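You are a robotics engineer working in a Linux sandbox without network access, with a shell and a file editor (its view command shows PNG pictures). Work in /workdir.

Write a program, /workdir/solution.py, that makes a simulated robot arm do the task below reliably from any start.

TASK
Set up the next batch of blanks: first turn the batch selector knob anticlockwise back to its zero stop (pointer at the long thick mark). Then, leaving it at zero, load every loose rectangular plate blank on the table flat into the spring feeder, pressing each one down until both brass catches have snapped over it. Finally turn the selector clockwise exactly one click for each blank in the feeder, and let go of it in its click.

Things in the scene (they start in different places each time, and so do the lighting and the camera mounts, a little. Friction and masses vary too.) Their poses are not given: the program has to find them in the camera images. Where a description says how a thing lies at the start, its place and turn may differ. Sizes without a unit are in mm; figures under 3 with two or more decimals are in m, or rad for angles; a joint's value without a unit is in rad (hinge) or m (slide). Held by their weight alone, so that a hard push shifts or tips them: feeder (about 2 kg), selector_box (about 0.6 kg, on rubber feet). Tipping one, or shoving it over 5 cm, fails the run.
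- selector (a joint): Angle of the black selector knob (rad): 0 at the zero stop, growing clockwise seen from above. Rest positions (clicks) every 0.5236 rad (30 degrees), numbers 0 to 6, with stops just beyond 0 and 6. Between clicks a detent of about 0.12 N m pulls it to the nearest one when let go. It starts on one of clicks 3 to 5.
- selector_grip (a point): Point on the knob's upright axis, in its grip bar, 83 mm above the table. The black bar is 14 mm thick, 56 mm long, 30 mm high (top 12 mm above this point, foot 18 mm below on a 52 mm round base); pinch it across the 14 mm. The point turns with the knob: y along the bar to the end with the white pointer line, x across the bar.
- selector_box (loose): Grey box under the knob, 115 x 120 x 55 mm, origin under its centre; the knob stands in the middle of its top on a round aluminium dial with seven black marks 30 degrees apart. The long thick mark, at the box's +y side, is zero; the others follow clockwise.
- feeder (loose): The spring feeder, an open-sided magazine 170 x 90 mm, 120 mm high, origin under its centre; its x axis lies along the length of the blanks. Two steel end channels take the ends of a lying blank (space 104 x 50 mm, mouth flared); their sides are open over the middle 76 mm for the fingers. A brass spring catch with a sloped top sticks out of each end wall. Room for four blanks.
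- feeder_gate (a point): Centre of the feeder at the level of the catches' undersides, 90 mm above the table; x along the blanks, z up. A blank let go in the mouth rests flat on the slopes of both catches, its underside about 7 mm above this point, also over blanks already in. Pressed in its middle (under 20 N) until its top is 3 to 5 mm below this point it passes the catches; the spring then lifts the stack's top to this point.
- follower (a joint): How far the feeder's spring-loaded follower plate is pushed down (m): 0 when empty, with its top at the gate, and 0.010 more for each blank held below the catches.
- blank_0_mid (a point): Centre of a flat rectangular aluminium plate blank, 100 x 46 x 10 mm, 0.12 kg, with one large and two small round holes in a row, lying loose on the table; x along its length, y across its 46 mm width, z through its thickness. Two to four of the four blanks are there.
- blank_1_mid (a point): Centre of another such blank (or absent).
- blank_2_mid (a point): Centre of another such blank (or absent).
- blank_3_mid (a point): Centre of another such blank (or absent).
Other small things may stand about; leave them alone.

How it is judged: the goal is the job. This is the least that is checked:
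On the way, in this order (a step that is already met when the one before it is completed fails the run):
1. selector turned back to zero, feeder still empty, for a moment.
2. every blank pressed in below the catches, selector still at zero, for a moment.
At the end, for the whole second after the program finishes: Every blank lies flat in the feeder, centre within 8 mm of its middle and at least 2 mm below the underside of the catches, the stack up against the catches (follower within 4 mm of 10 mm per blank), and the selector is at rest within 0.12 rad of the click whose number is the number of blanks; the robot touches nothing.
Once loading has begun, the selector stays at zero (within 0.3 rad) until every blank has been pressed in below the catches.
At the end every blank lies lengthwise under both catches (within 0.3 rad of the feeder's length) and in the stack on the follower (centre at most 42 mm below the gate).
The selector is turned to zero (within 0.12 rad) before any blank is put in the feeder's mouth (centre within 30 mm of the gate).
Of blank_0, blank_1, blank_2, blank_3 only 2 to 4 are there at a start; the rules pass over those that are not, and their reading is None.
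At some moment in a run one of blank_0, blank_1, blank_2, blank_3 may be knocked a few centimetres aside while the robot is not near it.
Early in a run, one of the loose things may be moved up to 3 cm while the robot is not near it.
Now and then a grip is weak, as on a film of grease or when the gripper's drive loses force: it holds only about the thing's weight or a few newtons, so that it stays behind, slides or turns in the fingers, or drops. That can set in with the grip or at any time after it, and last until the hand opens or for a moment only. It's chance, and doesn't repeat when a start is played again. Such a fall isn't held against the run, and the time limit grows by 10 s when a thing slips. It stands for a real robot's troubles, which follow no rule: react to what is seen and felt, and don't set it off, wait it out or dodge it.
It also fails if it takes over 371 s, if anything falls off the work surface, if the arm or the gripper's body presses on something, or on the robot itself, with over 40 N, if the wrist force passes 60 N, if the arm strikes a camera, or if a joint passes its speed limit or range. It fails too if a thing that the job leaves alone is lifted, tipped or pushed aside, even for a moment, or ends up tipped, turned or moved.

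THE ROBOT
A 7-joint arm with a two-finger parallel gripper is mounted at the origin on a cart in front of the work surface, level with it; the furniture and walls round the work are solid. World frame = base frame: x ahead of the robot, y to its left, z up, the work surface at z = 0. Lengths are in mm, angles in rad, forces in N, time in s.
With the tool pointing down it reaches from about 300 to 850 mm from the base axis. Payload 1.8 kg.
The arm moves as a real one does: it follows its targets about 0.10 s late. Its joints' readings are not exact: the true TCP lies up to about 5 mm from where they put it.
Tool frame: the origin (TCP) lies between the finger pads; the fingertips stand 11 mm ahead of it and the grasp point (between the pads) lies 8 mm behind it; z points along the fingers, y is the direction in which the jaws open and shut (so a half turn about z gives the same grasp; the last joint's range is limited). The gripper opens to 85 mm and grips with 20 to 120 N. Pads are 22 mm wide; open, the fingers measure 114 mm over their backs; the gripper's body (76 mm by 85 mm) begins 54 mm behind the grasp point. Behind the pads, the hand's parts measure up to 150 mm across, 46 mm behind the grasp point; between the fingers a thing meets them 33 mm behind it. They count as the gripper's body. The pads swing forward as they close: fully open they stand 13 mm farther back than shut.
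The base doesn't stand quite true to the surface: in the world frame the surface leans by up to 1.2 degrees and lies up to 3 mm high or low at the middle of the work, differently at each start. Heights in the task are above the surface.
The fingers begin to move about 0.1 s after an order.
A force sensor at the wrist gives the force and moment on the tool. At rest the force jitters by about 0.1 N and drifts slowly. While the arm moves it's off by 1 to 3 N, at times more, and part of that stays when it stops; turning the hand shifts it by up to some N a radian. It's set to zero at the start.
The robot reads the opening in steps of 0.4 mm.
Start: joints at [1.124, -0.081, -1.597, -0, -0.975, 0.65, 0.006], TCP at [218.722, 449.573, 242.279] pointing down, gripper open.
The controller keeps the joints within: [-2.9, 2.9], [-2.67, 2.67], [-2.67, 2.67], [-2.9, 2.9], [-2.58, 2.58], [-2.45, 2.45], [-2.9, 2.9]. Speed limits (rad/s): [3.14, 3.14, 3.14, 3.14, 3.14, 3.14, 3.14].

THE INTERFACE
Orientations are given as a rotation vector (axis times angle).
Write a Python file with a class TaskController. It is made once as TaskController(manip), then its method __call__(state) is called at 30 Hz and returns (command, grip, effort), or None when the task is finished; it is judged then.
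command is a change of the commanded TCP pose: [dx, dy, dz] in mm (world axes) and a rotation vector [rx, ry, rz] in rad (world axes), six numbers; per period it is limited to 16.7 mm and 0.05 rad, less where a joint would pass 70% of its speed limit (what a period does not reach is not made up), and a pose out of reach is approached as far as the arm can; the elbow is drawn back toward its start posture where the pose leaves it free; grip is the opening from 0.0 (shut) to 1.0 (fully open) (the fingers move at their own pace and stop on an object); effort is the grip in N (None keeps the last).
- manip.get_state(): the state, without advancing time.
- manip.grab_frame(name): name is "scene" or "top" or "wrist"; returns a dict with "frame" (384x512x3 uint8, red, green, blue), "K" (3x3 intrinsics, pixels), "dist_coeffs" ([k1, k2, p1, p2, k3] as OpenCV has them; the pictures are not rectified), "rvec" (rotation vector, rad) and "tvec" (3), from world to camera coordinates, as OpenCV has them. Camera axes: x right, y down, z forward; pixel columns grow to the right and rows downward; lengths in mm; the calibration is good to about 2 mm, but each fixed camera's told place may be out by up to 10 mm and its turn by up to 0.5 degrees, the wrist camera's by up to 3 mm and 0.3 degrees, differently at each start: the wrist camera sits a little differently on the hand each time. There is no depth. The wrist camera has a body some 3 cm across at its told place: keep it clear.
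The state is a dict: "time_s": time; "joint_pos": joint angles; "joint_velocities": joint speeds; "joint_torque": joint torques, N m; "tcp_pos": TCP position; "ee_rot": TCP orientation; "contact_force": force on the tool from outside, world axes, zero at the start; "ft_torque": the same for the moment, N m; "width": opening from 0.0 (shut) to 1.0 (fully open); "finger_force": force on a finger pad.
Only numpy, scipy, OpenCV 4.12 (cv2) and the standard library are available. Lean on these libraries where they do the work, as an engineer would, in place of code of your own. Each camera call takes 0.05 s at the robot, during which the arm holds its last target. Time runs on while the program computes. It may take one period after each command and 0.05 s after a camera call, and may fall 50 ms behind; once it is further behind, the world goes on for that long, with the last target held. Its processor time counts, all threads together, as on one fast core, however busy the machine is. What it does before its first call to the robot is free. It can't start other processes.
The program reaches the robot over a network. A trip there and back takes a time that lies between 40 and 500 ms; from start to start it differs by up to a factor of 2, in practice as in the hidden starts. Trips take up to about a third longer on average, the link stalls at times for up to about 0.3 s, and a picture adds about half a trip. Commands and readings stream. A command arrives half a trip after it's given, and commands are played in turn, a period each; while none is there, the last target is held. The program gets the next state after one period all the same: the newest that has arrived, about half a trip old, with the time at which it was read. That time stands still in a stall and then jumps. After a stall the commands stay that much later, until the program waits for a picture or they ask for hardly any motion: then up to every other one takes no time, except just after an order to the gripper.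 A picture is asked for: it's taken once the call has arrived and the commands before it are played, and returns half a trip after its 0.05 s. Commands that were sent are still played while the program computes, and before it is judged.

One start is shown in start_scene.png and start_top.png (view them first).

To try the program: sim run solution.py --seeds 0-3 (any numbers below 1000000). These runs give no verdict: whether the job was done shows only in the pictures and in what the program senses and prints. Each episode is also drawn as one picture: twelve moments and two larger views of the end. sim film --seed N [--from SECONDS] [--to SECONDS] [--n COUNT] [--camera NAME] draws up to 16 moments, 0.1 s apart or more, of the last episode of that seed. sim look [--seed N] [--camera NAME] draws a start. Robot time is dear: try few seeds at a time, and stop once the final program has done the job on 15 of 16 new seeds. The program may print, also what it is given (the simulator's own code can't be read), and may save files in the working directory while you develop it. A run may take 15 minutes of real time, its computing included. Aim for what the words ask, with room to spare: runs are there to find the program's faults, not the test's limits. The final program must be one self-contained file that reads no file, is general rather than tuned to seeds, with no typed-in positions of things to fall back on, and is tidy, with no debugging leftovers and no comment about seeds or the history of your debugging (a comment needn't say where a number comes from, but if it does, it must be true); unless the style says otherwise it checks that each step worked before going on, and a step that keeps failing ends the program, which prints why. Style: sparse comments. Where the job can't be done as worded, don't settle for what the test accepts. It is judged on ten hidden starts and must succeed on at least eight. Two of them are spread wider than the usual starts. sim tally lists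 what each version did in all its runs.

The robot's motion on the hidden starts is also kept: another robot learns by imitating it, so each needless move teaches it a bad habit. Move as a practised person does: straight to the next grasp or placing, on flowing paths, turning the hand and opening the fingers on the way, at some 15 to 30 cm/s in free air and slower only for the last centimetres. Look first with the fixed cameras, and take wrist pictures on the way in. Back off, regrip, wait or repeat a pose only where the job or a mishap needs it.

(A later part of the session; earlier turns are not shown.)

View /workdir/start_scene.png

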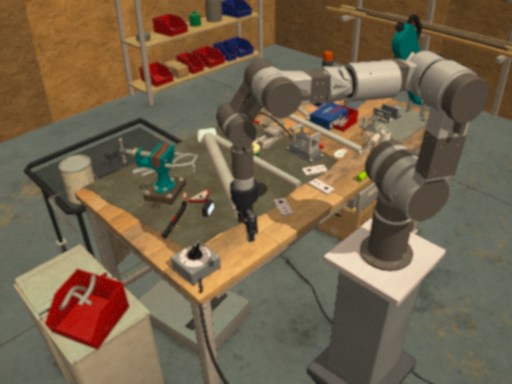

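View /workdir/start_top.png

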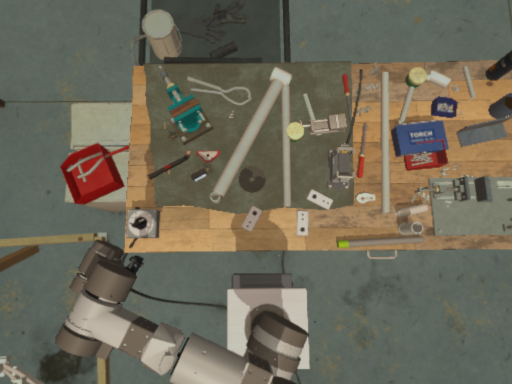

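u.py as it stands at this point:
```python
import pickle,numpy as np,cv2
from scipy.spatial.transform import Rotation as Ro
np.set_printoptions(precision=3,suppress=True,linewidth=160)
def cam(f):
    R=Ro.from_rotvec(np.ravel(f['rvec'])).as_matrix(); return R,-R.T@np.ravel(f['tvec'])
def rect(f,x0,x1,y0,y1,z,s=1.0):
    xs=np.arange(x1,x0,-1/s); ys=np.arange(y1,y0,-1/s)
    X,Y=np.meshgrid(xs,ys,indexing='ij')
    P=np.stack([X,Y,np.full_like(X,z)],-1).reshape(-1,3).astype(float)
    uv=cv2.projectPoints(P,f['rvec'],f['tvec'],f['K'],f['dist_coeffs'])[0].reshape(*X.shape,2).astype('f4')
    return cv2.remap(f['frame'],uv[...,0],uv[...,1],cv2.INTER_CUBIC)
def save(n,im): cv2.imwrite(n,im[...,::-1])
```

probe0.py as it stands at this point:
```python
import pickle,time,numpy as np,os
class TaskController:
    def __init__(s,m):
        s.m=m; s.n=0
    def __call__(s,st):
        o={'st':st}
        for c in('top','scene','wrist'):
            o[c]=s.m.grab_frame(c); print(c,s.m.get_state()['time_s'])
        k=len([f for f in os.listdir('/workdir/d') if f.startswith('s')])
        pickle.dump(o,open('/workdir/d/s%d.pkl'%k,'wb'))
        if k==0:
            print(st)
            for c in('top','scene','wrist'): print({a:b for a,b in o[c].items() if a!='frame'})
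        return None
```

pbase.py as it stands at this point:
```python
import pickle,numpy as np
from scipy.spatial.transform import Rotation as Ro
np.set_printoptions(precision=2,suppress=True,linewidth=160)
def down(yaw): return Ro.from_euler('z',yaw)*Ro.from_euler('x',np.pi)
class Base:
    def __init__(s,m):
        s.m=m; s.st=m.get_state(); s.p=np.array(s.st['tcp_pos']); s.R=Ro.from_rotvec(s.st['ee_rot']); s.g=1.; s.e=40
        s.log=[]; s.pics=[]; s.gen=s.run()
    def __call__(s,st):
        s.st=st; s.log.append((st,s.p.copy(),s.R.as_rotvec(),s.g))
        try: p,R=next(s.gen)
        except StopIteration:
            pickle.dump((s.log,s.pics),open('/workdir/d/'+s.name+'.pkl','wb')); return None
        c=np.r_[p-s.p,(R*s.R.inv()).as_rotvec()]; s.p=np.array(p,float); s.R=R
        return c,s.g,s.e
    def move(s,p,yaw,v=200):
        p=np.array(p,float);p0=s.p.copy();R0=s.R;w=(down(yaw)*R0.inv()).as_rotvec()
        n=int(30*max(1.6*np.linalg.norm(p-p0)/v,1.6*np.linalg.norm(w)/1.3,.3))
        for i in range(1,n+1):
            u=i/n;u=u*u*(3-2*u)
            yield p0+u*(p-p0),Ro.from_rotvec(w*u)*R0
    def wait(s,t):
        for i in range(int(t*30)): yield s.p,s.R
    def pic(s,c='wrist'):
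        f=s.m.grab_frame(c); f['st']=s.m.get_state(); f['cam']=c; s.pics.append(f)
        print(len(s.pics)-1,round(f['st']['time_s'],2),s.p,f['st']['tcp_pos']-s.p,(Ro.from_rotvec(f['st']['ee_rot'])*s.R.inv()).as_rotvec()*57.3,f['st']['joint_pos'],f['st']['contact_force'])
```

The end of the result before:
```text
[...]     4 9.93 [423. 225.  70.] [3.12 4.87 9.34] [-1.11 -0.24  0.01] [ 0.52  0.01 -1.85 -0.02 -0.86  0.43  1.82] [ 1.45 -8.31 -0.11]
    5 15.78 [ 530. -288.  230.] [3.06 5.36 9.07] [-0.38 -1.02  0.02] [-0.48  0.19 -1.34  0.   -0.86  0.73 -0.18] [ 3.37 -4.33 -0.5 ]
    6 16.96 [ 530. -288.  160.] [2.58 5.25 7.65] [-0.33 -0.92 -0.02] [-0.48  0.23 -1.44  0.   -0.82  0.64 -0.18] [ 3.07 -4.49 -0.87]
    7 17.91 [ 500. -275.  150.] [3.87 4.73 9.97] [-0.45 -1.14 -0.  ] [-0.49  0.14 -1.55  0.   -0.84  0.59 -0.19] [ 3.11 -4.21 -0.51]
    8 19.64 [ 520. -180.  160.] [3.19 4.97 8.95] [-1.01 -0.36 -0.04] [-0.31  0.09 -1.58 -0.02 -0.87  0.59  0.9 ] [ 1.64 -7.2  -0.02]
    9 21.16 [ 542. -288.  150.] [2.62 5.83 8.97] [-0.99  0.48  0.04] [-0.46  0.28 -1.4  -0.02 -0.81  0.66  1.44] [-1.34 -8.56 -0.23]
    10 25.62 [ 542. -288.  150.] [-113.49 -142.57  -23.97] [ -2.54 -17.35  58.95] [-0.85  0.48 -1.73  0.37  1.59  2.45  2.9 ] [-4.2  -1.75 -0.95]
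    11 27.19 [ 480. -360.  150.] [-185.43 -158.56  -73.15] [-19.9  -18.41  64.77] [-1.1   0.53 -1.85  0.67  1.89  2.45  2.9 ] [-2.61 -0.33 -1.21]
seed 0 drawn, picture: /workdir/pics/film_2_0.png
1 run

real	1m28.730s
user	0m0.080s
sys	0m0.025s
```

```bash
cd /workdir; python3 - <<'E'
s=open('pbase.py').read()
s=s.replace("s.g=1.; s.e=40","s.g=1.; s.e=40; s.yaw=s.R.as_euler('ZYX')[0]")
s=s.replace("w=(down(yaw)*R0.inv()).as_rotvec()","y0=s.yaw;s.yaw=yaw;w=(down(y0)*R0.inv()).as_rotvec()")
s=s.replace("1.6*np.linalg.norm(w)/1.3","1.6*abs(yaw-y0)/1.3").replace("Ro.from_rotvec(w*u)*R0","Ro.from_euler('z',(yaw-y0)*u)*Ro.from_rotvec(w*u)*R0")
s=s.replace("s.pics.append(f)","s.pics.append(f); pickle.dump((s.log,s.pics),open('/workdir/d/'+s.name+'.pkl','wb'))")
open('pbase.py','w').write(s)
p=open('probe1.py').read(); p=p[p.index('class TaskController'):]
open('probe1.py','w').write(s+p)
E
time sim run probe1.py --seeds 0
```

```text
seed 0: ran (54.08 s, 0.8 s of it while the program computed)
  peaks (forces smoothed over 0.04 s; joint_speed as a share of its limit): {'wrist_N': 30.05, 'joint_speed': 0.47}
  printed:
    0 1.18 [215.64 444.42 233.18] [-0.13 -0.17 -0.28] [-0.03  0.02  0.  ] [ 1.12 -0.08 -1.61  0.   -0.98  0.65  0.01] [ 0.04 -0.16 -0.48]
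    1 3.22 [380. 440. 170.] [2.4  4.79 7.72] [-0.18 -0.98  0.02] [ 0.88  0.18 -1.47 -0.02 -0.84  0.64  0.88] [ 3.56 -3.28 -0.11]
    2 5.33 [392. 440. 130.] [3.62 5.31 9.76] [ 1.02 -0.53 -0.01] [ 0.85  0.22 -1.5   0.   -0.81  0.59 -0.35] [-0.56  0.05 -0.25]
    3 7.67 [410. 225. 130.] [3.29 5.46 9.04] [-0.03 -1.12 -0.01] [ 0.52 -0.11 -1.83 -0.01 -0.93  0.47  0.53] [ 3.6  -2.86 -0.68]
    4 9.93 [423. 225.  70.] [3.12 4.87 9.34] [-1.11 -0.24  0.01] [ 0.52  0.01 -1.85 -0.02 -0.86  0.43  1.82] [ 1.45 -8.32 -0.1 ]
    5 15.78 [ 530. -288.  230.] [3.06 5.36 9.07] [-0.38 -1.02  0.02] [-0.48  0.19 -1.34  0.   -0.86  0.73 -0.18] [ 3.37 -4.33 -0.47]
    6 17.05 [ 530. -288.  160.] [3.46 4.81 9.23] [-0.41 -1.07 -0.02] [-0.48  0.22 -1.44  0.   -0.82  0.64 -0.18] [ 3.56 -4.7  -0.15]
    7 17.99 [ 500. -275.  150.] [2.89 5.27 7.99] [-0.36 -0.96 -0.  ] [-0.49  0.14 -1.55  0.   -0.84  0.59 -0.19] [ 3.18 -4.03 -0.1 ]
    8 19.74 [ 520. -180.  160.] [3.43 4.91 9.48] [-1.03 -0.42 -0.04] [-0.31  0.09 -1.58 -0.02 -0.87  0.59  0.9 ] [ 1.53 -7.63  0.15]
    9 21.27 [ 542. -288.  150.] [2.69 5.75 9.06] [-0.99  0.47  0.03] [-0.46  0.28 -1.4  -0.02 -0.81  0.66  1.44] [-1.25 -8.27  0.16]
    10 25.8 [ 542. -288.  150.] [3.3  4.78 9.17] [ 0.98 -0.42 -0.  ] [-0.49  0.28 -1.39  0.02 -0.81  0.66 -1.76] [-1.12  0.02  0.14]
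    11 27.41 [ 480. -360.  150.] [3.33 5.27 9.2 ] [ 0.63 -1.   -0.05] [-0.64  0.23 -1.45  0.02 -0.82  0.63 -1.24] [ 1.93 -0.96 -0.04]
    12 31.09 [400.   0. 150.] [3.25 4.93 9.25] [-0.08 -1.13 -0.03] [ 0.02 -0.34 -1.98 -0.   -1.04  0.45  0.02] [ 3.33 -3.22 -0.07]
    13 32.28 [400.   0. 150.] [2.8  5.15 9.06] [-0.08 -1.06 -0.  ] [ 0.02 -0.34 -1.98 -0.   -1.04  0.45  0.02] [ 3.43 -3.03  0.21]
    14 33.4 [400.   0. 150.] [2.77 5.13 8.8 ] [-0.08 -1.04 -0.  ] [ 0.02 -0.34 -1.98 -0.   -1.04  0.45  0.02] [ 3.32 -2.85  0.19]
    15 34.49 [400.   0. 150.] [3.01 5.14 9.11] [-0.08 -1.09 -0.  ] [ 0.02 -0.34 -1.98 -0.   -1.04  0.45  0.02] [ 3.56 -2.91  0.09]
    16 40.32 [400.    0.   -0.4] [ 3.17  5.19 11.7 ] [-0.08 -0.95  0.01] [ 0.02 -0.15 -2.14 -0.   -0.86  0.28  0.02] [-1.56 -2.5  22.07]
    17 45.89 [400.    0.   -3.4] [ 3.21  5.17 12.31] [-0.07 -0.92  0.06] [ 0.02 -0.15 -2.14 -0.   -0.85  0.28  0.02] [-2.78 -3.49 26.84]
    18 52.05 [400.    0.   -8.2] [ 3.25  5.06 12.5 ] [-0.08 -0.91  0.09] [ 0.02 -0.14 -2.15 -0.   -0.85  0.27  0.02] [-3.16 -3.44 29.32]
seed 0 drawn, picture: /workdir/pics/film_3_0.png
1 run

real	1m50.851s
user	0m0.053s
sys	0m0.020s
```

```bash
cd /workdir; python3 -c "
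from u import *
log,P=pickle.load(open('d/p1.pkl','rb'))
up=lambda i,k=1.6:cv2.resize(P[i]['frame'],None,fx=k,fy=k,interpolation=cv2.INTER_CUBIC)
save('m.png',np.vstack([np.hstack([up(5),up(6)]),np.hstack([up(8),up(9)]),np.hstack([up(10),up(11)])]))
save('m2.png',np.vstack([np.hstack([up(i,1) for i in r]) for r in [(1,2,3),(4,12,13),(14,15,17)]]))
for f in P:
  st=f['st'];Rt=Ro.from_rotvec(st['ee_rot']).as_matrix();R,C=cam(f)
  print(Rt.T@(C-st['tcp_pos']),Ro.from_matrix(Rt.T@R.T).as_rotvec(),st['width'])
for st,p,r,g in log[25:100:2]: print(round(st['time_s'],2),p,st['tcp_pos'],st['contact_force'])
for st,p,r,g in log:
  if p[2]<9 : print(round(st['time_s'],2),g,round(p[2],2),st['tcp_pos'],st['contact_force'],st['ft_torque'])
"
```

View /workdir/m.png

View /workdir/m2.png

```text
[  71.074  -14.194 -131.397] [-0.221 -0.222  1.56 ] 1.001838407494145
[  70.543  -14.434 -130.963] [-0.221 -0.222  1.559] 1.001838407494145
[  71.089  -14.034 -131.71 ] [-0.221 -0.222  1.56 ] 1.001838407494145
[  70.991  -14.246 -131.23 ] [-0.221 -0.222  1.56 ] 1.001838407494145
[  71.003  -14.109 -131.439] [-0.221 -0.222  1.56 ] 1.001838407494145
[  71.004  -14.173 -131.281] [-0.221 -0.222  1.56 ] 1.001838407494145
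[  71.389  -14.144 -132.004] [-0.22  -0.221  1.56 ] 1.001838407494145
[  71.305  -14.16  -131.59 ] [-0.22  -0.221  1.56 ] 1.001838407494145
[  71.38   -14.034 -131.361] [-0.22  -0.223  1.561] 1.001838407494145
[  70.422  -13.926 -131.325] [-0.221 -0.222  1.559] 1.001838407494145
[  70.972  -14.071 -131.246] [-0.221 -0.222  1.56 ] 1.001838407494145
[  71.075  -14.112 -131.281] [-0.221 -0.222  1.56 ] 1.001838407494145
[  71.051  -14.2   -131.309] [-0.221 -0.222  1.56 ] 1.001838407494145
[  71.183  -14.195 -131.318] [-0.22  -0.221  1.56 ] 0.7482084309133489
[  71.044  -14.197 -131.254] [-0.221 -0.222  1.56 ] 0.5495316159250585
[  70.983  -14.193 -131.193] [-0.221 -0.222  1.56 ] 0.0
[  71.018  -14.194 -131.247] [-0.221 -0.222  1.56 ] 0.0
[  71.017  -14.194 -131.247] [-0.221 -0.222  1.56 ] 0.5495316159250585
[  71.019  -14.196 -131.248] [-0.221 -0.222  1.56 ] 0.7989344262295082
0.77 [215.64  444.42  233.176] [215.553 444.341 233.03 ] [-0.585 -0.105 -0.266]
0.84 [215.64  444.42  233.176] [215.485 444.19  232.806] [-0.215 -0.104 -0.713]
0.91 [215.64  444.42  233.176] [215.597 444.42  233.134] [-0.062  0.013 -0.229]
1.22 [215.915 444.412 233.07 ] [215.502 444.232 232.871] [ 0.007  0.087 -0.568]
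1.28 [218.036 444.355 232.255] [215.567 444.352 233.042] [ 0.036 -0.038 -0.109]
1.35 [222.073 444.247 230.703] [215.539 444.299 232.97 ] [ 0.003 -0.182 -0.244]
1.42 [227.815 444.092 228.496] [215.517 444.257 232.907] [-0.149  0.123 -0.473]
1.48 [235.047 443.898 225.716] [215.941 444.152 233.094] [-0.842  0.357 -0.356]
1.55 [243.557 443.669 222.445] [219.496 444.389 234.113] [-0.831 -0.054 -0.244]
1.62 [253.132 443.412 218.765] [225.625 446.087 234.653] [-0.242  0.691  0.918]
1.68 [263.558 443.131 214.757] [232.322 446.124 232.322] [-0.451  0.145 -0.145]
1.75 [274.624 442.834 210.504] [240.063 445.471 228.671] [ 0.293  0.527 -0.791]
1.82 [286.115 442.525 206.087] [249.071 445.28  224.907] [ 0.383 -0.035 -0.939]
1.88 [297.82  442.21  201.588] [259.013 445.187 220.91 ] [ 1.296 -0.57  -0.491]
1.95 [309.524 441.895 197.089] [269.643 444.992 216.603] [ 2.393 -0.341 -0.68 ]
2.02 [321.016 441.586 192.672] [281.017 444.616 212.089] [ 1.445 -0.833 -0.008]
2.08 [332.082 441.289 188.419] [291.144 444.34  208.053] [ 1.659 -1.019 -0.479]
2.15 [342.508 441.008 184.411] [304.218 443.977 202.802] [ 1.438 -0.423 -0.716]
2.22 [352.083 440.751 180.73 ] [315.707 443.643 198.181] [ 1.15  -2.183 -0.132]
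2.28 [360.593 440.522 177.46 ] [326.846 443.334 193.691] [ 3.311 -0.647  0.109]
2.34 [367.825 440.327 174.68 ] [336.2   443.166 189.939] [ 3.278 -1.218 -0.573]
2.42 [373.567 440.173 172.473] [347.44  443.06  185.446] [ 3.231 -2.036 -0.357]
2.48 [377.604 440.064 170.921] [356.437 443.048 181.866] [ 2.804 -2.791 -0.796]
2.54 [379.725 440.007 170.106] [363.355 443.078 179.116] [ 2.069 -2.772 -0.189]
2.61 [380. 440. 170.] [369.946 443.127 176.492] [ 3.471 -3.074 -0.678]
2.68 [380. 440. 170.] [375.224 442.972 174.327] [ 3.347 -2.986 -0.841]
2.75 [380. 440. 170.] [378.    442.739 173.3  ] [ 3.442 -2.797 -1.111]
2.81 [380. 440. 170.] [379.404 442.963 173.895] [ 3.36  -3.254 -0.818]
2.88 [380. 440. 170.] [380.723 444.247 176.098] [ 3.24  -3.418  0.235]
2.95 [380. 440. 170.] [381.517 444.892 176.883] [ 3.554 -2.8   -0.019]
3.26 [380.018 440.    169.939] [382.5   444.794 177.785] [ 3.422 -3.112 -0.254]
3.33 [380.16  440.    169.468] [382.78  445.01  177.918] [ 3.492 -3.159 -0.245]
3.39 [380.43  440.    168.568] [382.875 444.993 178.001] [ 3.318 -3.16  -0.044]
3.45 [380.815 440.    167.285] [382.912 444.991 178.012] [ 3.225 -3.069 -0.237]
3.52 [381.301 440.    165.664] [382.977 444.914 177.992] [ 3.356 -2.829 -0.577]
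3.59 [381.875 440.    163.75 ] [383.404 445.008 178.051] [ 2.883 -2.495 -0.405]
3.66 [382.524 440.    161.588] [384.02  445.065 178.172] [ 2.755 -3.11  -0.713]
3.73 [383.233 440.    159.223] [384.893 445.221 178.244] [ 2.151 -2.894 -0.329]
38.53 0 8.9 [403.095   5.182  20.106] [ 3.412 -2.932  0.238] [-0.116 -0.098 -0.047]
38.58 0 8.6 [403.096   5.182  19.733] [ 3.472 -3.022  0.073] [-0.129 -0.096 -0.053]
38.6 0 8.3 [403.094   5.181  19.506] [ 3.151 -2.971 -0.216] [-0.117 -0.093 -0.041]
38.64 0 8.0 [403.094   5.183  19.13 ] [ 3.227 -2.784 -0.24 ] [-0.115 -0.087 -0.041]
38.67 0 7.7 [403.093   5.183  18.83 ] [ 3.277 -2.697 -0.251] [-0.094 -0.087 -0.044]
38.71 0 7.4 [403.1     5.183  18.536] [ 3.449 -2.766 -0.04 ] [-0.117 -0.07  -0.031]
38.74 0 7.1 [403.093   5.182  18.231] [ 3.212 -2.751 -0.119] [-0.108 -0.084 -0.027]
38.77 0 6.8 [403.093   5.181  17.929] [ 3.485 -3.03   0.005] [-0.127 -0.073 -0.042]
38.81 0 6.5 [403.096   5.182  17.633] [ 3.294 -2.991 -0.152] [-0.124 -0.081 -0.042]
38.84 0 6.2 [403.1     5.181  17.333] [ 3.194 -3.088 -0.089] [-0.119 -0.1   -0.034]
38.88 0 5.9 [403.097   5.183  17.033] [ 3.232 -2.959 -0.063] [-0.118 -0.096 -0.048]
38.91 0 5.6 [403.101   5.183  16.735] [ 3.464 -3.199 -0.063] [-0.132 -0.086 -0.036]
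38.94 0 5.3 [403.094   5.185  16.429] [ 3.801 -2.656 -0.43 ] [-0.099 -0.096 -0.045]
38.98 0 5.0 [403.094   5.182  16.13 ] [ 3.456 -2.709 -0.154] [-0.11  -0.086 -0.045]
39.01 0 4.7 [403.095   5.182  15.832] [ 3.432 -2.928  0.065] [-0.121 -0.089 -0.047]
39.03 0 4.4 [403.095   5.184  15.606] [ 3.412 -2.962 -0.204] [-0.092 -0.083 -0.042]
39.07 0 4.1 [403.095   5.184  15.305] [ 3.217 -2.621  0.154] [-0.096 -0.077 -0.033]
39.11 0 3.8 [403.097   5.184  14.933] [ 3.121 -2.345 -0.201] [-0.085 -0.082 -0.035]
39.14 0 3.5 [403.095   5.184  14.63 ] [ 3.161 -2.383  0.068] [-0.081 -0.093 -0.045]
39.17 0 3.2 [403.098   5.183  14.408] [ 2.905 -2.296 -0.052] [-0.101 -0.082 -0.049]
39.21 0 2.9 [403.097   5.186  14.032] [ 2.969 -2.589 -0.036] [-0.109 -0.08  -0.033]
39.24 0 2.6 [403.097   5.185  13.733] [ 2.944 -2.622  0.04 ] [-0.098 -0.071 -0.041]
39.27 0 2.3 [403.092   5.187  13.431] [ 3.128 -2.754 -0.136] [-0.091 -0.08  -0.034]
39.31 0 2.0 [403.095   5.186  13.131] [ 3.175 -2.817 -0.06 ] [-0.124 -0.085 -0.03 ]
39.34 0 1.7 [403.097   5.184  12.832] [ 3.175 -2.601  0.072] [-0.092 -0.079 -0.042]
39.37 0 1.4 [403.096   5.185  12.609] [ 3.046 -2.705  0.002] [-0.106 -0.065 -0.039]
39.4 0 1.1 [403.095   5.183  12.307] [ 3.204 -2.966  0.208] [-0.09  -0.084 -0.047]
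39.44 0 0.8 [403.094   5.182  11.93 ] [ 3.23  -2.908  0.178] [-0.115 -0.079 -0.047]
39.48 0 0.5 [403.101   5.184  11.635] [ 2.935 -2.633  0.24 ] [-0.094 -0.076 -0.041]
39.51 0 0.2 [403.102   5.194  11.425] [ 2.723 -2.774  5.535] [-0.098  0.004 -0.037]
39.54 0 -0.1 [403.134   5.181  11.468] [ 2.182 -2.893  2.71 ] [-0.038  0.17  -0.038]
39.57 0 -0.4 [403.131   5.193  11.389] [ 1.863 -2.703  9.467] [-0.085  0.176 -0.025]
39.61 0 -0.4 [403.136   5.194  11.358] [ 1.481 -2.354 12.395] [-0.058  0.302 -0.04 ]
39.64 0 -0.4 [403.148   5.19   11.376] [ 1.024 -2.183 10.172] [-0.025  0.437 -0.035]
39.67 0 -0.4 [403.154   5.188  11.365] [ 0.302 -2.27  12.205] [ 0.012  0.553 -0.033]
39.7 0 -0.4 [403.152   5.191  11.322] [-0.063 -2.533 18.052] [-0.014  0.603 -0.033]
39.73 0 -0.4 [403.159   5.196  11.312] [-0.537 -2.486 19.284] [-0.023  0.691 -0.028]
39.77 0 -0.4 [403.164   5.191  11.296] [-1.24  -2.308 22.001] [ 0.011  0.823 -0.021]
39.81 0 -0.4 [403.168   5.189  11.296] [-1.409 -2.437 21.932] [ 0.031  0.857 -0.018]
39.84 0 -0.4 [403.171   5.194  11.299] [-1.414 -2.151 21.651] [ 0.027  0.885 -0.025]
39.88 0 -0.4 [403.171   5.193  11.301] [-1.461 -2.089 21.406] [ 0.028  0.874 -0.011]
39.9 0 -0.4 [403.165   5.194  11.294] [-1.263 -2.196 21.977] [ 0.023  0.886 -0.036]
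39.94 0 -0.4 [403.171   5.189  11.301] [-1.363 -2.081 21.745] [ 0.04   0.905 -0.035]
39.98 0 -0.4 [403.17    5.191  11.299] [-1.484 -2.242 22.051] [ 0.022  0.896 -0.037]
40.01 0 -0.4 [403.171   5.191  11.297] [-1.596 -2.269 22.169] [ 0.027  0.903 -0.032]
40.03 0 -0.4 [403.17    5.193  11.297] [-1.461 -2.045 21.993] [ 0.019  0.889 -0.033]
40.08 0 -0.4 [403.164   5.192  11.294] [-1.803 -2.205 22.289] [ 0.04   0.9   -0.026]
40.45 0.55 0.71 [403.166   5.193  11.295] [-1.625 -2.17  22.007] [ 0.013  0.894 -0.035]
40.48 0.55 3.69 [403.168   5.191  11.294] [-1.649 -2.321 22.155] [ 0.014  0.895 -0.034]
40.52 0.55 8.0 [403.166   5.193  11.293] [-1.434 -2.238 22.081] [ 0.028  0.9   -0.038]
43.78 0.55 8.9 [403.1     5.092  20.035] [ 2.822 -2.795  0.37 ] [-0.104 -0.074 -0.038]
43.81 0.55 8.6 [403.094   5.093  19.805] [ 3.044 -3.108  0.152] [-0.102 -0.07  -0.036]
43.85 0.55 8.3 [403.097   5.098  19.432] [ 3.024 -2.889 -0.028] [-0.101 -0.063 -0.039]
43.88 0.55 8.0 [403.096   5.091  19.206] [ 3.317 -3.204 -0.018] [-0.107 -0.084 -0.038]
43.88 0.55 7.7 [403.096   5.091  19.206] [ 3.317 -3.204 -0.018] [-0.107 -0.084 -0.038]
43.88 0.55 7.4 [403.096   5.091  19.206] [ 3.317 -3.204 -0.018] [-0.107 -0.084 -0.038]
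43.88 0.55 7.1 [403.096   5.091  19.206] [ 3.317 -3.204 -0.018] [-0.107 -0.084 -0.038]
44.02 0.55 6.8 [403.098   5.094  17.934] [ 3.107 -3.403  0.137] [-0.11  -0.084 -0.044]
44.04 0.55 6.5 [403.093   5.095  17.713] [ 3.321 -3.417  0.107] [-0.115 -0.078 -0.038]
44.08 0.55 6.2 [402.998   5.088  17.415] [ 3.203 -3.435 -0.075] [-0.131 -0.077 -0.039]
44.12 0.55 5.9 [402.883   5.089  17.287] [ 3.203 -3.308 -0.089] [-0.128 -0.064 -0.04 ]
44.15 0.55 5.6 [402.913   5.097  17.239] [ 3.23  -3.181 -0.102] [-0.125 -0.054 -0.043]
44.18 0.55 5.3 [403.115   5.102  17.166] [ 3.386 -3.082 -0.027] [-0.111 -0.092 -0.034]
44.22 0.55 5.0 [403.308   5.097  16.997] [ 3.595 -3.145 -0.212] [-0.121 -0.085 -0.034]
44.25 0.55 4.7 [403.362   5.095  16.734] [ 3.579 -3.214  0.008] [-0.121 -0.085 -0.029]
44.28 0.55 4.4 [403.29    5.103  16.406] [ 3.475 -2.803 -0.235] [-0.111 -0.097 -0.043]
44.32 0.55 4.1 [403.174   5.102  16.05 ] [ 3.041 -2.996 -0.15 ] [-0.111 -0.065 -0.024]
44.35 0.55 3.8 [403.088   5.093  15.703] [ 2.642 -3.115 -0.495] [-0.12  -0.067 -0.037]
44.38 0.55 3.5 [403.044   5.096  15.368] [ 2.823 -3.254 -0.479] [-0.12  -0.075 -0.037]
44.42 0.55 3.2 [403.039   5.096  15.055] [ 2.761 -3.053 -0.128] [-0.115 -0.063 -0.054]
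44.45 0.55 2.9 [403.051   5.093  14.751] [ 2.83  -2.677 -0.403] [-0.118 -0.079 -0.045]
44.48 0.55 2.6 [403.073   5.094  14.457] [ 3.208 -2.855 -0.31 ] [-0.119 -0.078 -0.036]
44.52 0.55 2.3 [403.081   5.099  14.163] [ 3.44  -2.811 -0.113] [-0.118 -0.079 -0.034]
44.55 0.55 2.0 [403.089   5.102  13.87 ] [ 3.199 -3.114 -0.228] [-0.114 -0.077 -0.051]
44.58 0.55 1.7 [403.089   5.095  13.572] [ 3.09  -3.083 -0.113] [-0.123 -0.079 -0.038]
44.62 0.55 1.4 [403.089   5.097  13.272] [ 3.212 -3.185  0.066] [-0.123 -0.083 -0.039]
44.65 0.55 1.1 [403.093   5.1    12.976] [ 3.156 -3.501  0.039] [-0.113 -0.07  -0.045]
44.68 0.55 0.8 [403.094   5.098  12.679] [ 3.017 -3.092  0.061] [-0.114 -0.076 -0.046]
44.72 0.55 0.5 [403.095   5.093  12.377] [ 3.232 -2.987 -0.192] [-0.108 -0.071 -0.035]
44.75 0.55 0.2 [403.101   5.097  12.084] [ 2.67  -2.898 -0.373] [-0.103 -0.074 -0.037]
44.78 0.55 -0.1 [403.093   5.1    11.779] [ 2.906 -2.733 -0.139] [-0.114 -0.074 -0.047]
44.82 0.55 -0.4 [403.095   5.097  11.478] [ 3.143 -3.043  0.08 ] [-0.115 -0.091 -0.032]
44.85 0.55 -0.7 [403.097   5.098  11.181] [ 3.082 -2.694  0.029] [-0.114 -0.074 -0.042]
44.88 0.55 -1.0 [403.093   5.099  10.88 ] [ 3.346 -2.984 -0.154] [-0.124 -0.072 -0.044]
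44.92 0.55 -1.3 [403.094   5.098  10.579] [ 3.158 -2.669 -0.135] [-0.109 -0.073 -0.038]
44.94 0.55 -1.6 [403.095   5.098  10.356] [ 3.347 -2.994 -0.282] [-0.128 -0.075 -0.034]
44.98 0.55 -1.9 [403.095   5.098   9.98 ] [ 3.48  -2.967 -0.329] [-0.121 -0.095 -0.053]
45.02 0.55 -2.2 [403.093   5.101   9.678] [ 3.42  -3.237  0.175] [-0.118 -0.097 -0.035]
45.05 0.55 -2.5 [403.094   5.098   9.379] [ 3.382 -3.435  0.022] [-0.117 -0.073 -0.045]
45.08 0.55 -2.8 [403.102   5.121   9.146] [ 2.895 -3.375  4.539] [-0.032 -0.034 -0.024]
45.12 0.55 -3.1 [403.139   5.094   9.201] [ 2.327 -3.138  2.615] [-0.029  0.146 -0.02 ]
45.15 0.55 -3.4 [403.13    5.133   9.086] [ 1.724 -3.615  8.68 ] [ 0.056  0.197 -0.013]
45.17 0.55 -3.4 [403.151   5.098   9.127] [ 1.276 -3.312  6.775] [0.11  0.305 0.02 ]
45.22 0.55 -3.4 [403.152   5.132   9.061] [ 0.753 -3.36  11.625] [0.145 0.406 0.029]
45.25 0.55 -3.4 [403.157   5.14    9.02 ] [ 0.468 -3.329 14.36 ] [0.218 0.484 0.027]
45.28 0.55 -3.4 [403.177   5.128   9.032] [-0.072 -3.11  14.346] [0.273 0.615 0.056]
45.31 0.55 -3.4 [403.172   5.153   8.983] [-0.725 -3.282 18.531] [0.328 0.659 0.046]
45.35 0.55 -3.4 [403.185   5.153   8.966] [-1.207 -3.535 20.761] [0.396 0.777 0.065]
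45.35 0.55 -3.4 [403.185   5.153   8.966] [-1.207 -3.535 20.761] [0.396 0.777 0.065]
45.42 0.55 -3.4 [403.2     5.158   8.934] [-2.267 -3.452 24.478] [0.514 0.985 0.113]
45.45 0.55 -3.4 [403.209   5.163   8.919] [-2.48  -3.535 26.452] [0.561 1.044 0.103]
45.48 0.55 -3.4 [403.212   5.161   8.922] [-2.858 -3.415 26.164] [0.565 1.069 0.12 ]
45.51 0.55 -3.4 [403.206   5.164   8.913] [-2.783 -3.46  26.76 ] [0.553 1.066 0.119]
45.54 0.55 -3.4 [403.207   5.164   8.913] [-2.6   -3.581 26.901] [0.559 1.067 0.107]
45.58 0.55 -3.4 [403.206   5.163   8.914] [-2.651 -3.515 26.912] [0.564 1.08  0.113]
45.61 0.55 -3.4 [403.208   5.165   8.916] [-2.878 -3.546 26.771] [0.569 1.069 0.102]
45.65 0.55 -3.4 [403.211   5.167   8.918] [-2.7   -3.317 26.592] [0.575 1.078 0.116]
46.06 0.8 -2.19 [403.207   5.163   8.914] [-2.711 -3.464 26.993] [0.556 1.086 0.103]
46.1 0.8 1.07 [403.208   5.164   8.915] [-2.968 -3.468 27.001] [0.563 1.076 0.109]
46.13 0.8 5.78 [403.206   5.166   8.913] [-2.761 -3.422 26.964] [0.562 1.092 0.108]
49.4 0.8 8.9 [403.112   4.985  20.041] [ 3.235 -3.166  0.206] [-0.102 -0.102 -0.041]
49.43 0.8 8.6 [403.106   4.987  19.74 ] [ 3.086 -3.078  0.255] [-0.109 -0.101 -0.035]
49.47 0.8 8.3 [403.103   4.96   19.439] [ 3.423 -3.149  0.009] [-0.109 -0.084 -0.041]
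49.49 0.8 8.0 [403.101   4.963  19.212] [ 3.206 -3.136  0.232] [-0.107 -0.083 -0.037]
49.53 0.8 7.7 [403.099   4.986  18.835] [ 3.06  -3.084  0.239] [-0.109 -0.073 -0.032]
49.57 0.8 7.4 [403.098   4.976  18.535] [ 3.126 -3.013  0.081] [-0.12  -0.094 -0.051]
49.6 0.8 7.1 [403.099   4.965  18.235] [ 3.287 -2.591  0.155] [-0.122 -0.083 -0.039]
49.63 0.8 6.8 [403.1     4.976  17.937] [ 3.308 -3.013 -0.169] [-0.113 -0.095 -0.043]
49.67 0.8 6.5 [403.106   4.983  17.639] [ 3.466 -3.08  -0.226] [-0.118 -0.08  -0.032]
49.7 0.8 6.2 [403.1     4.971  17.337] [ 3.41  -3.266  0.161] [-0.113 -0.08  -0.045]
49.73 0.8 5.9 [403.104   4.972  17.039] [ 3.382 -2.928  0.322] [-0.11  -0.108 -0.041]
49.77 0.8 5.6 [403.104   4.981  16.737] [ 3.069 -3.322  0.157] [-0.114 -0.074 -0.03 ]
49.8 0.8 5.3 [403.103   4.979  16.438] [ 3.423 -3.157 -0.002] [-0.111 -0.089 -0.029]
49.83 0.8 5.0 [403.103   4.973  16.213] [ 3.285 -3.074  0.298] [-0.115 -0.106 -0.037]
49.87 0.8 4.7 [403.103   4.973  15.839] [ 3.35  -3.072  0.035] [-0.116 -0.095 -0.041]
49.9 0.8 4.4 [403.101   4.981  15.536] [ 3.306 -3.211  0.042] [-0.115 -0.088 -0.052]
49.92 0.8 4.1 [403.099   4.978  15.309] [ 3.56  -2.882  0.233] [-0.123 -0.087 -0.051]
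49.97 0.8 3.8 [403.103   4.977  14.938] [ 3.269 -3.181 -0.08 ] [-0.126 -0.08  -0.039]
49.99 0.8 3.5 [403.103   4.974  14.714] [ 3.415 -3.085  0.066] [-0.126 -0.073 -0.051]
50.03 0.8 3.2 [403.101   4.976  14.338] [ 3.42  -3.033  0.142] [-0.12  -0.089 -0.058]
50.07 0.8 2.9 [403.104   4.975  14.038] [ 3.525 -2.826 -0.191] [-0.11  -0.094 -0.045]
50.1 0.8 2.6 [403.099   4.974  13.736] [ 3.785 -2.851  0.034] [-0.106 -0.081 -0.04 ]
50.13 0.8 2.3 [403.1     4.979  13.436] [ 3.625 -2.82  -0.122] [-0.117 -0.086 -0.038]
50.17 0.8 2.0 [403.099   4.975  13.135] [ 3.356 -2.741 -0.175] [-0.114 -0.086 -0.046]
50.2 0.8 1.7 [403.099   4.976  12.835] [ 3.238 -2.877 -0.169] [-0.102 -0.086 -0.038]
50.23 0.8 1.4 [403.102   4.979  12.535] [ 3.431 -2.879  0.146] [-0.104 -0.076 -0.027]
50.27 0.8 1.1 [403.105   4.979  12.237] [ 3.389 -3.067  0.008] [-0.112 -0.082 -0.029]
50.3 0.8 0.8 [403.105   4.976  11.939] [ 3.531 -3.094 -0.238] [-0.114 -0.087 -0.039]
50.33 0.8 0.5 [403.103   4.978  11.712] [ 3.23  -2.971  0.037] [-0.118 -0.083 -0.039]
50.37 0.8 0.2 [403.1     4.975  11.336] [ 3.483 -3.002  0.221] [-0.113 -0.079 -0.05 ]
50.4 0.8 -0.1 [403.103   4.979  11.036] [ 3.628 -2.829 -0.073] [-0.105 -0.092 -0.043]
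50.43 0.8 -0.4 [403.105   4.98   10.738] [ 3.047 -2.872 -0.24 ] [-0.109 -0.103 -0.053]
50.46 0.8 -0.7 [403.101   4.98   10.511] [ 3.121 -2.761 -0.124] [-0.107 -0.093 -0.046]
50.49 0.8 -1.0 [403.102   4.979  10.212] [ 3.159 -2.883 -0.164] [-0.103 -0.067 -0.033]
50.52 0.8 -1.3 [403.102   4.976   9.912] [ 2.977 -2.96  -0.543] [-0.113 -0.09  -0.036]
50.56 0.8 -1.6 [403.1    4.98   9.61] [ 3.275 -2.828 -0.353] [-0.119 -0.084 -0.028]
50.6 0.8 -1.9 [403.099   4.978   9.237] [ 3.302 -2.829  0.138] [-0.112 -0.083 -0.045]
50.62 0.8 -2.2 [403.103   4.981   9.013] [ 3.092 -2.694  0.054] [-0.109 -0.077 -0.034]
50.67 0.8 -2.5 [403.105   4.98    8.638] [ 3.132 -2.393  0.013] [-0.105 -0.099 -0.045]
50.7 0.8 -2.8 [403.104   4.982   8.337] [ 3.324 -2.891  0.169] [-0.117 -0.091 -0.051]
50.73 0.8 -3.1 [403.105   4.978   8.038] [ 3.15  -2.935  0.152] [-0.115 -0.078 -0.04 ]
50.73 0.8 -3.4 [403.105   4.978   8.038] [ 3.15  -2.935  0.152] [-0.115 -0.078 -0.04 ]
50.73 0.8 -3.7 [403.105   4.978   8.038] [ 3.15  -2.935  0.152] [-0.115 -0.078 -0.04 ]
50.73 0.8 -4.0 [403.105   4.978   8.038] [ 3.15  -2.935  0.152] [-0.115 -0.078 -0.04 ]
50.73 0.8 -4.3 [403.105   4.978   8.038] [ 3.15  -2.935  0.152] [-0.115 -0.078 -0.04 ]
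50.89 0.8 -4.6 [403.096   4.98    6.615] [ 2.937 -2.927 -0.272] [-0.112 -0.078 -0.041]
50.93 0.8 -4.9 [402.996   4.977   6.313] [ 3.032 -2.917 -0.291] [-0.113 -0.078 -0.044]
50.97 0.8 -5.2 [402.883   4.976   6.194] [ 2.948 -2.969 -0.292] [-0.117 -0.08  -0.049]
51.0 0.8 -5.5 [402.88    4.98    6.168] [ 3.106 -3.13   0.024] [-0.125 -0.064 -0.041]
51.03 0.8 -5.8 [403.057   4.982   6.146] [ 3.066 -2.99   0.233] [-0.123 -0.075 -0.047]
51.07 0.8 -6.1 [403.288   4.983   6.03 ] [ 3.038 -3.047  0.136] [-0.113 -0.088 -0.04 ]
51.1 0.8 -6.4 [403.403   4.982   5.805] [ 3.103 -3.154 -0.329] [-0.122 -0.086 -0.036]
51.13 0.8 -6.7 [403.361   4.987   5.492] [ 2.992 -3.193 -0.15 ] [-0.131 -0.089 -0.054]
51.17 0.8 -7.0 [403.238   4.99    5.137] [ 3.056 -3.193 -0.149] [-0.119 -0.074 -0.046]
51.2 0.8 -7.3 [403.117   4.982   4.775] [ 3.26  -3.239 -0.145] [-0.111 -0.079 -0.042]
51.23 0.8 -7.6 [403.13    5.008   4.561] [ 2.567 -3.009  5.355] [ 0.058  0.003 -0.022]
51.27 0.8 -7.9 [403.176   4.983   4.617] [ 2.151 -2.81   3.261] [0.023 0.171 0.008]
51.3 0.8 -8.2 [403.16    5.019   4.503] [ 1.709 -3.189  9.625] [0.17  0.205 0.012]
51.33 0.8 -8.2 [403.176   5.005   4.501] [ 1.409 -2.874  9.111] [0.237 0.326 0.03 ]
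51.36 0.8 -8.2 [403.181   5.023   4.461] [ 0.823 -3.358 12.789] [0.279 0.391 0.052]
51.4 0.8 -8.2 [403.19    5.037   4.42 ] [ 0.007 -3.505 16.273] [0.403 0.497 0.064]
51.42 0.8 -8.2 [403.206   5.014   4.442] [-0.363 -2.939 14.896] [0.428 0.59  0.099]
51.47 0.8 -8.2 [403.213   5.036   4.396] [-0.812 -3.272 19.226] [0.524 0.708 0.113]
51.5 0.8 -8.2 [403.22    5.048   4.366] [-1.333 -3.336 22.282] [0.619 0.803 0.119]
51.53 0.8 -8.2 [403.232   5.044   4.361] [-1.916 -3.236 22.814] [0.665 0.904 0.14 ]
51.57 0.8 -8.2 [403.234   5.053   4.333] [-2.429 -3.202 25.665] [0.745 0.976 0.176]
51.6 0.8 -8.2 [403.244   5.062   4.31 ] [-2.647 -3.426 28.394] [0.84  1.068 0.187]
51.63 0.8 -8.2 [403.249   5.061   4.309] [-2.905 -3.173 28.831] [0.849 1.117 0.19 ]
51.66 0.8 -8.2 [403.251   5.06    4.304] [-2.923 -3.494 29.28 ] [0.859 1.125 0.186]
51.7 0.8 -8.2 [403.248   5.065   4.302] [-3.06  -3.545 29.695] [0.873 1.134 0.179]
51.73 0.8 -8.2 [403.251   5.061   4.306] [-2.934 -3.445 29.472] [0.875 1.12  0.187]
51.77 0.8 -8.2 [403.251   5.061   4.304] [-3.128 -3.496 29.496] [0.87  1.128 0.185]
51.8 0.8 -8.2 [403.25    5.064   4.304] [-2.979 -3.554 29.448] [0.882 1.129 0.197]
52.14 0.8 -7.43 [403.254   5.064   4.304] [-2.853 -3.385 29.413] [0.873 1.139 0.189]
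52.17 0.8 -5.27 [403.251   5.065   4.304] [-2.996 -3.519 29.511] [0.885 1.121 0.185]
52.21 0.8 -1.91 [403.249   5.063   4.303] [-3.172 -3.502 29.373] [0.868 1.127 0.197]
52.23 0.8 2.46 [403.254   5.063   4.306] [-3.045 -3.526 29.502] [0.869 1.12  0.182]
52.27 0.8 7.62 [403.251   5.061   4.303] [-3.088 -3.567 29.405] [0.855 1.125 0.187]
```

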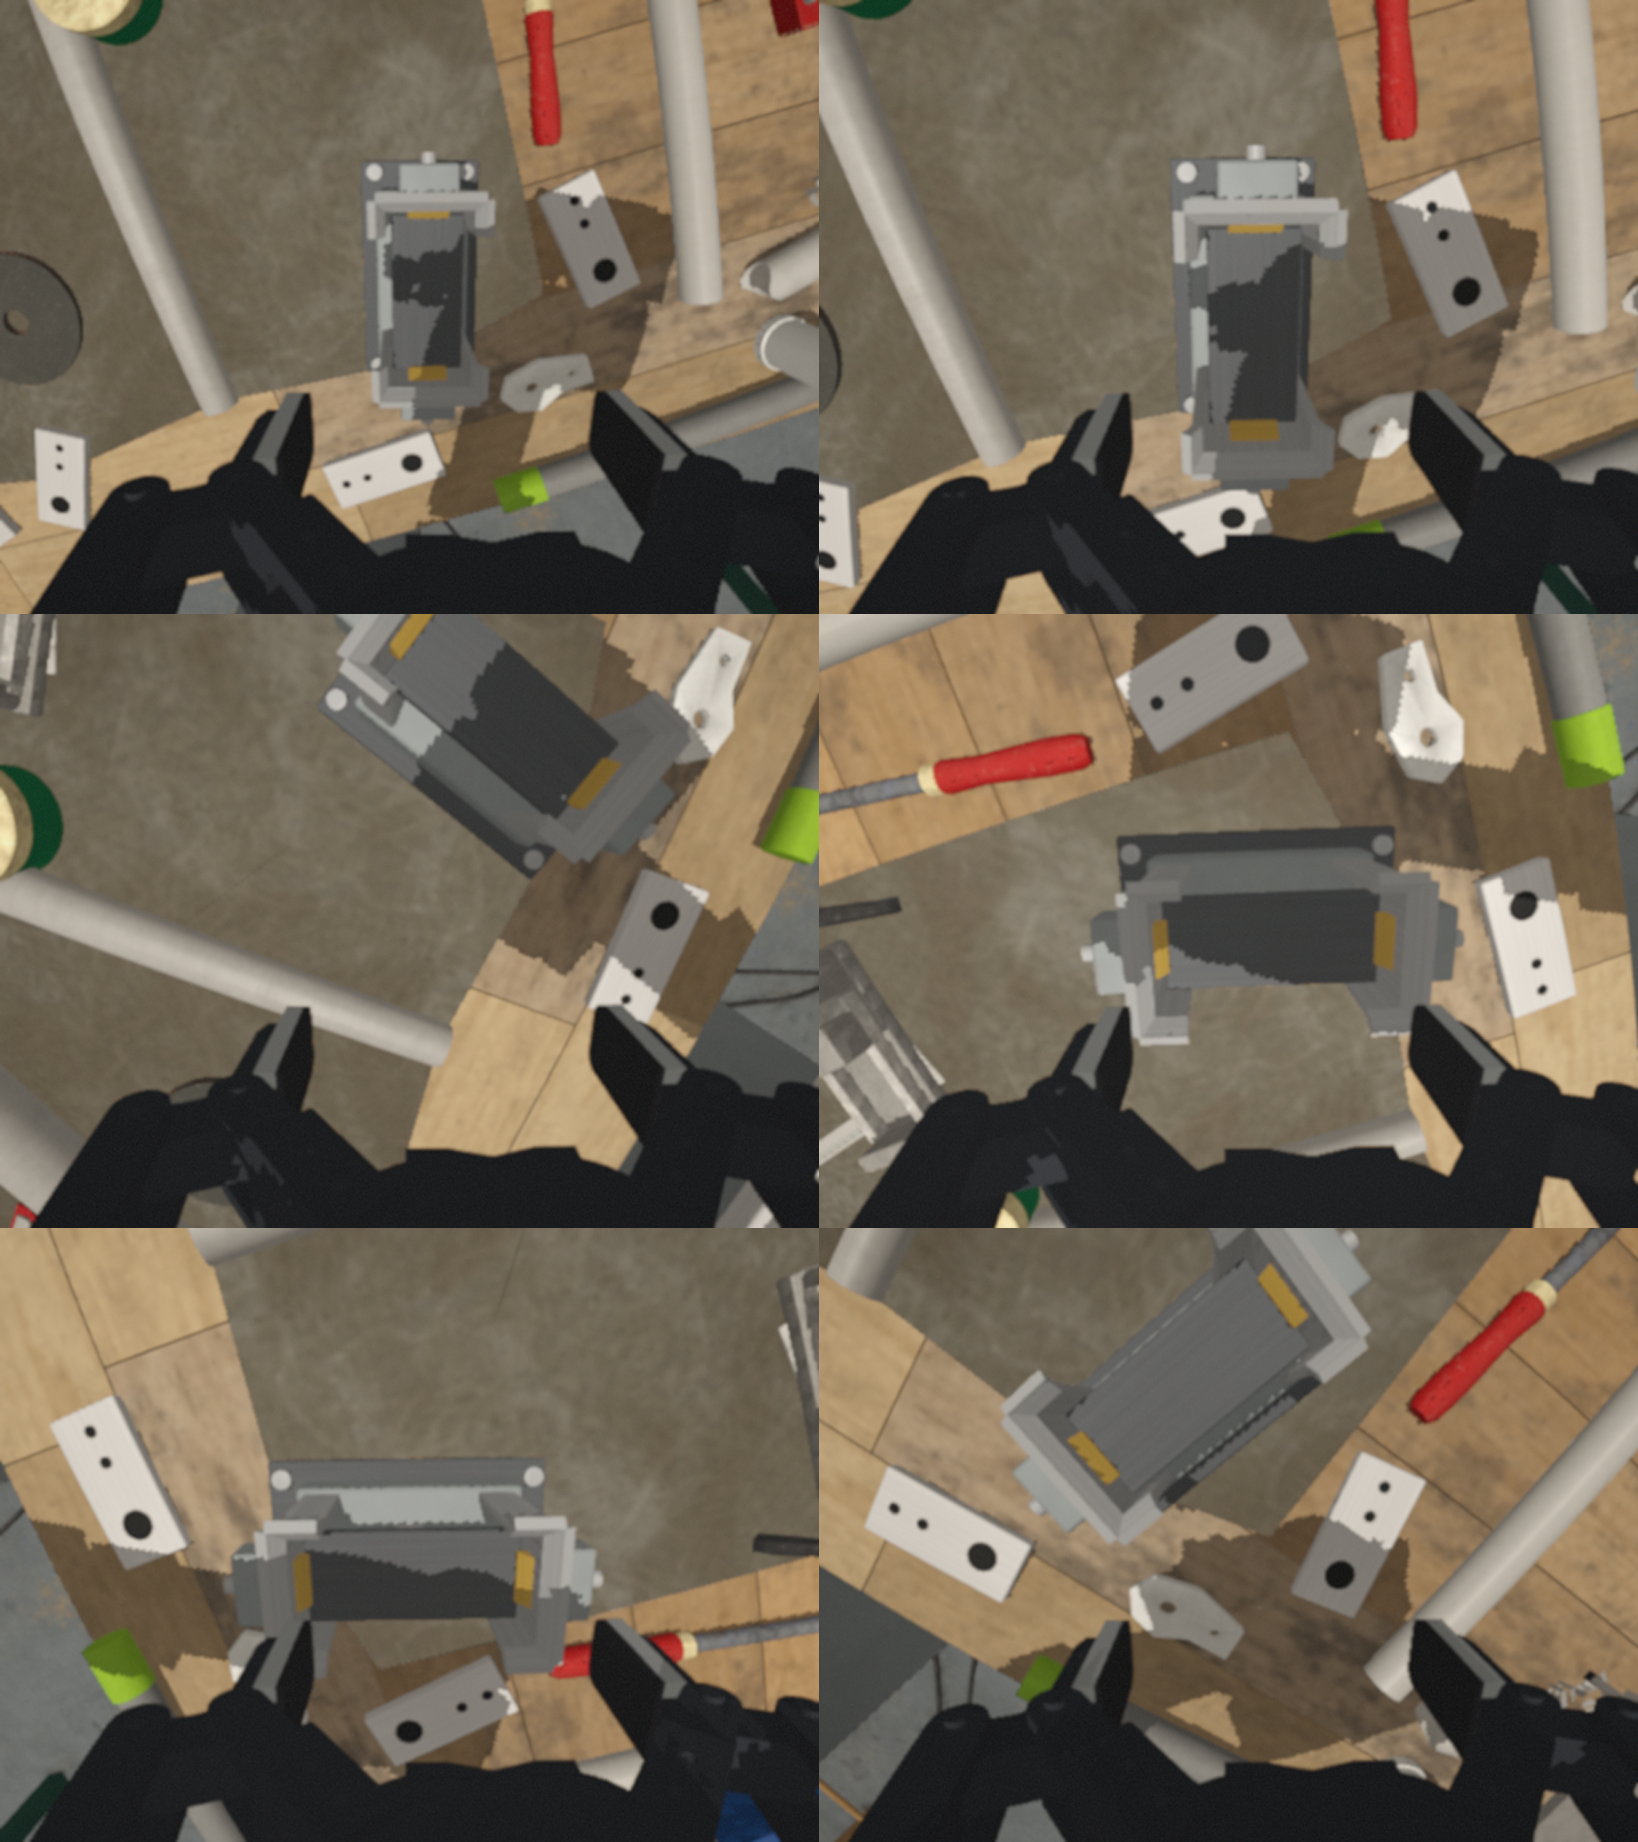

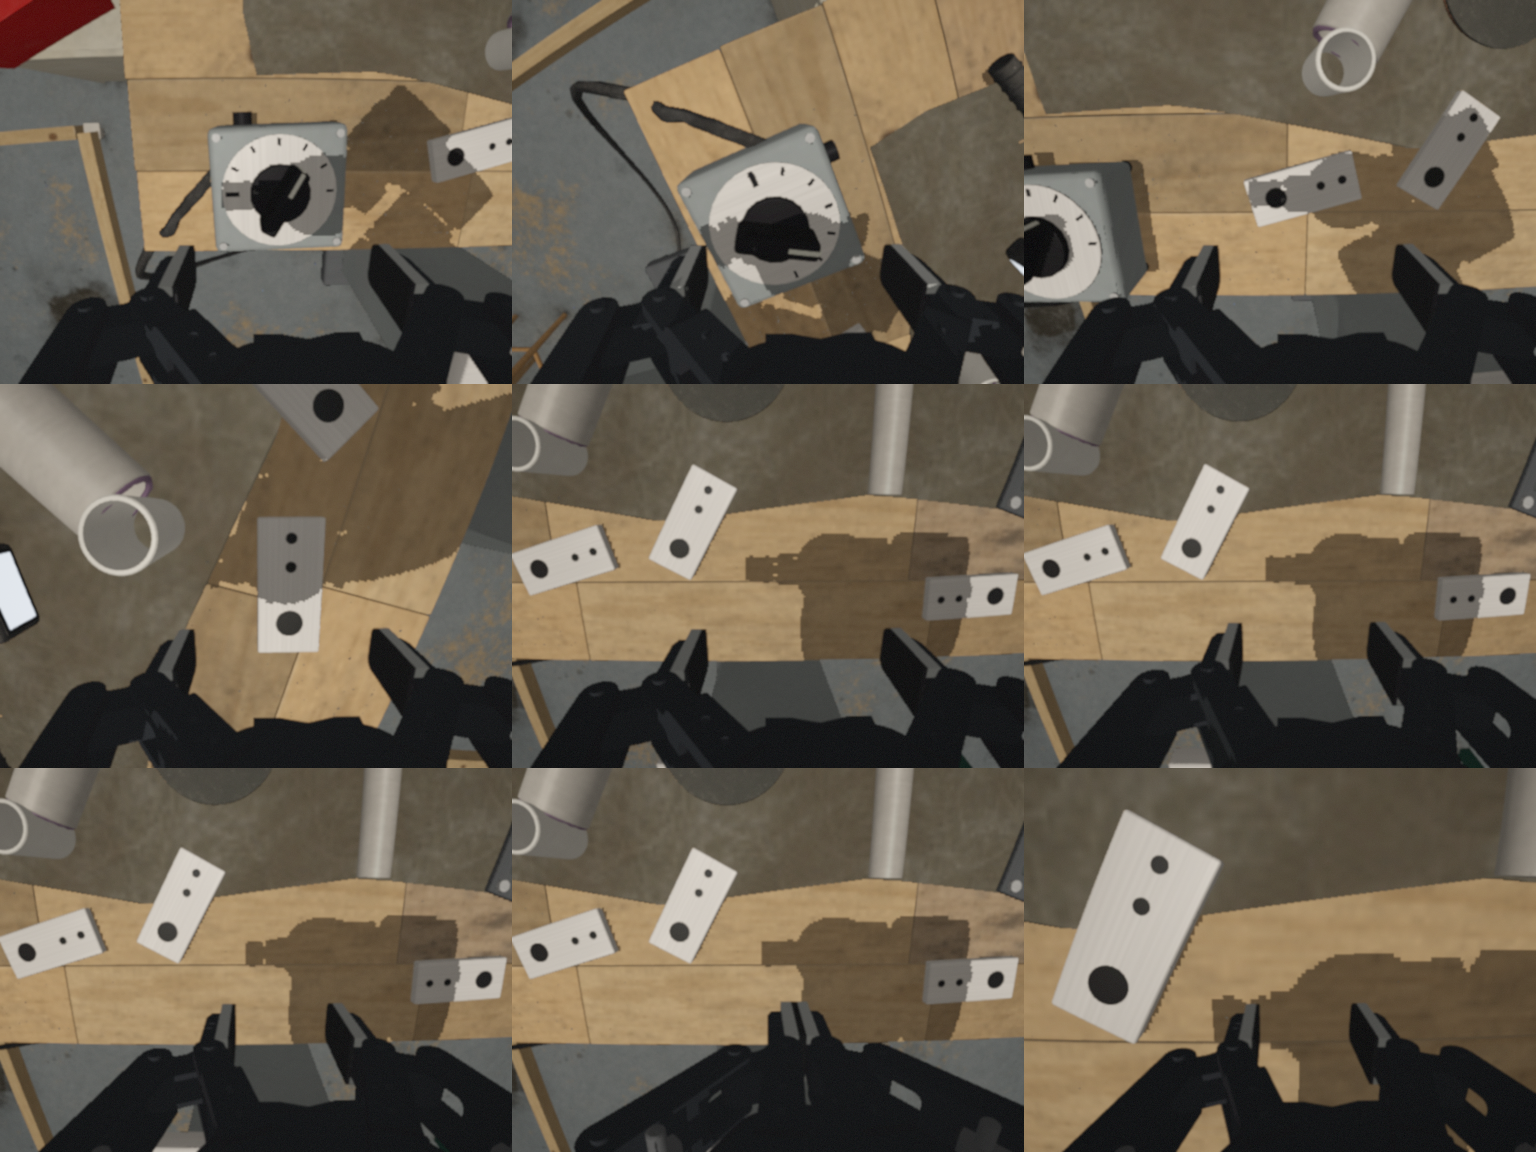

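```bash
cd /workdir; cat > probe0.py <<'E'
import pickle,numpy as np
class TaskController:
    def __init__(s,m): s.m=m
    def __call__(s,st):
        o={'st':st}
        for c in('top','scene','wrist'): o[c]=s.m.grab_frame(c)
        o['st2']=s.m.get_state()
        k='%08.3f'%o['top']['tvec'][2]
        pickle.dump(o,open('/workdir/d/s_%s.pkl'%k,'wb')); print(k,st['tcp_pos'],o['st2']['time_s'])
E
time sim run probe0.py --seeds 1-19 | grep -v -e peaks -e printed; ls d
```

```text
seed 1: ran (2.02 s)
    1330.535 [215.53237799 444.37863403 233.22947534] 0.6417
seed 2: ran (2.22 s)
    1342.085 [217.66021718 448.59125162 239.13581993] 0.8333
seed 3: ran (2.05 s)
    1332.244 [217.76060845 448.54292262 239.13731157] 0.6917
seed 4: ran (1.87 s)
    1312.613 [215.55915243 444.36571373 233.22977895] 0.5333
seed 5: ran (2.02 s)
    1333.121 [215.64204123 444.4439048  233.15694675] 0.65
seed 6: ran (1.96 s)
    1353.815 [217.5535866  448.5703885  239.20305242] 0.6083
seed 7: ran (1.86 s)
    1311.383 [217.70286575 448.59313077 239.11703053] 0.5167
seed 8: ran (1.87 s)
    1332.365 [217.59358004 448.54310153 239.20564723] 0.5333
seed 9: ran (2.02 s)
    1337.606 [215.54375993 444.35260903 233.24682015] 0.65
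seed 10: ran (2.09 s)
    1353.748 [215.55399267 444.41571689 233.19831791] 0.7083
seed 11: ran (2.0 s)
    1297.842 [215.67895928 444.33139927 233.21231565] 0.6417
seed 12: ran (1.88 s)
    1334.305 [215.7097041  444.3171366  233.21590492] 0.5417
seed 13: ran (1.84 s)
    1331.803 [217.56843209 448.58008395 239.19182892] 0.5
seed 14: ran (1.93 s)
    1297.866 [217.69450412 448.50306535 239.19816917] 0.5833
seed 15: ran (2.14 s)
    1303.917 [217.65184219 448.56973133 239.1235509 ] 0.7583
seed 16: ran (1.9 s)
    1348.679 [217.61839596 448.51468543 239.22435708] 0.55
seed 17: ran (1.86 s)
    1315.166 [217.65448138 448.57032422 239.12139282] 0.5167
seed 18: ran (2.11 s)
    1320.572 [215.73742918 444.36606971 233.17416404] 0.7333
seed 19: ran (1.95 s)
    1326.289 [217.71147474 448.56743579 239.13616498] 0.6
19 run
p1.pkl
s0.pkl
s_1297.842.pkl
s_1297.866.pkl
s_1303.917.pkl
s_1311.383.pkl
s_1312.613.pkl
s_1315.166.pkl
s_1320.572.pkl
s_1326.289.pkl
s_1330.535.pkl
s_1331.803.pkl
s_1332.244.pkl
s_1332.365.pkl
s_1333.121.pkl
s_1334.305.pkl
s_1337.606.pkl
s_1342.085.pkl
s_1348.679.pkl
s_1353.748.pkl
s_1353.815.pkl

real	1m30.537s
user	0m0.037s
sys	0m0.065s
```

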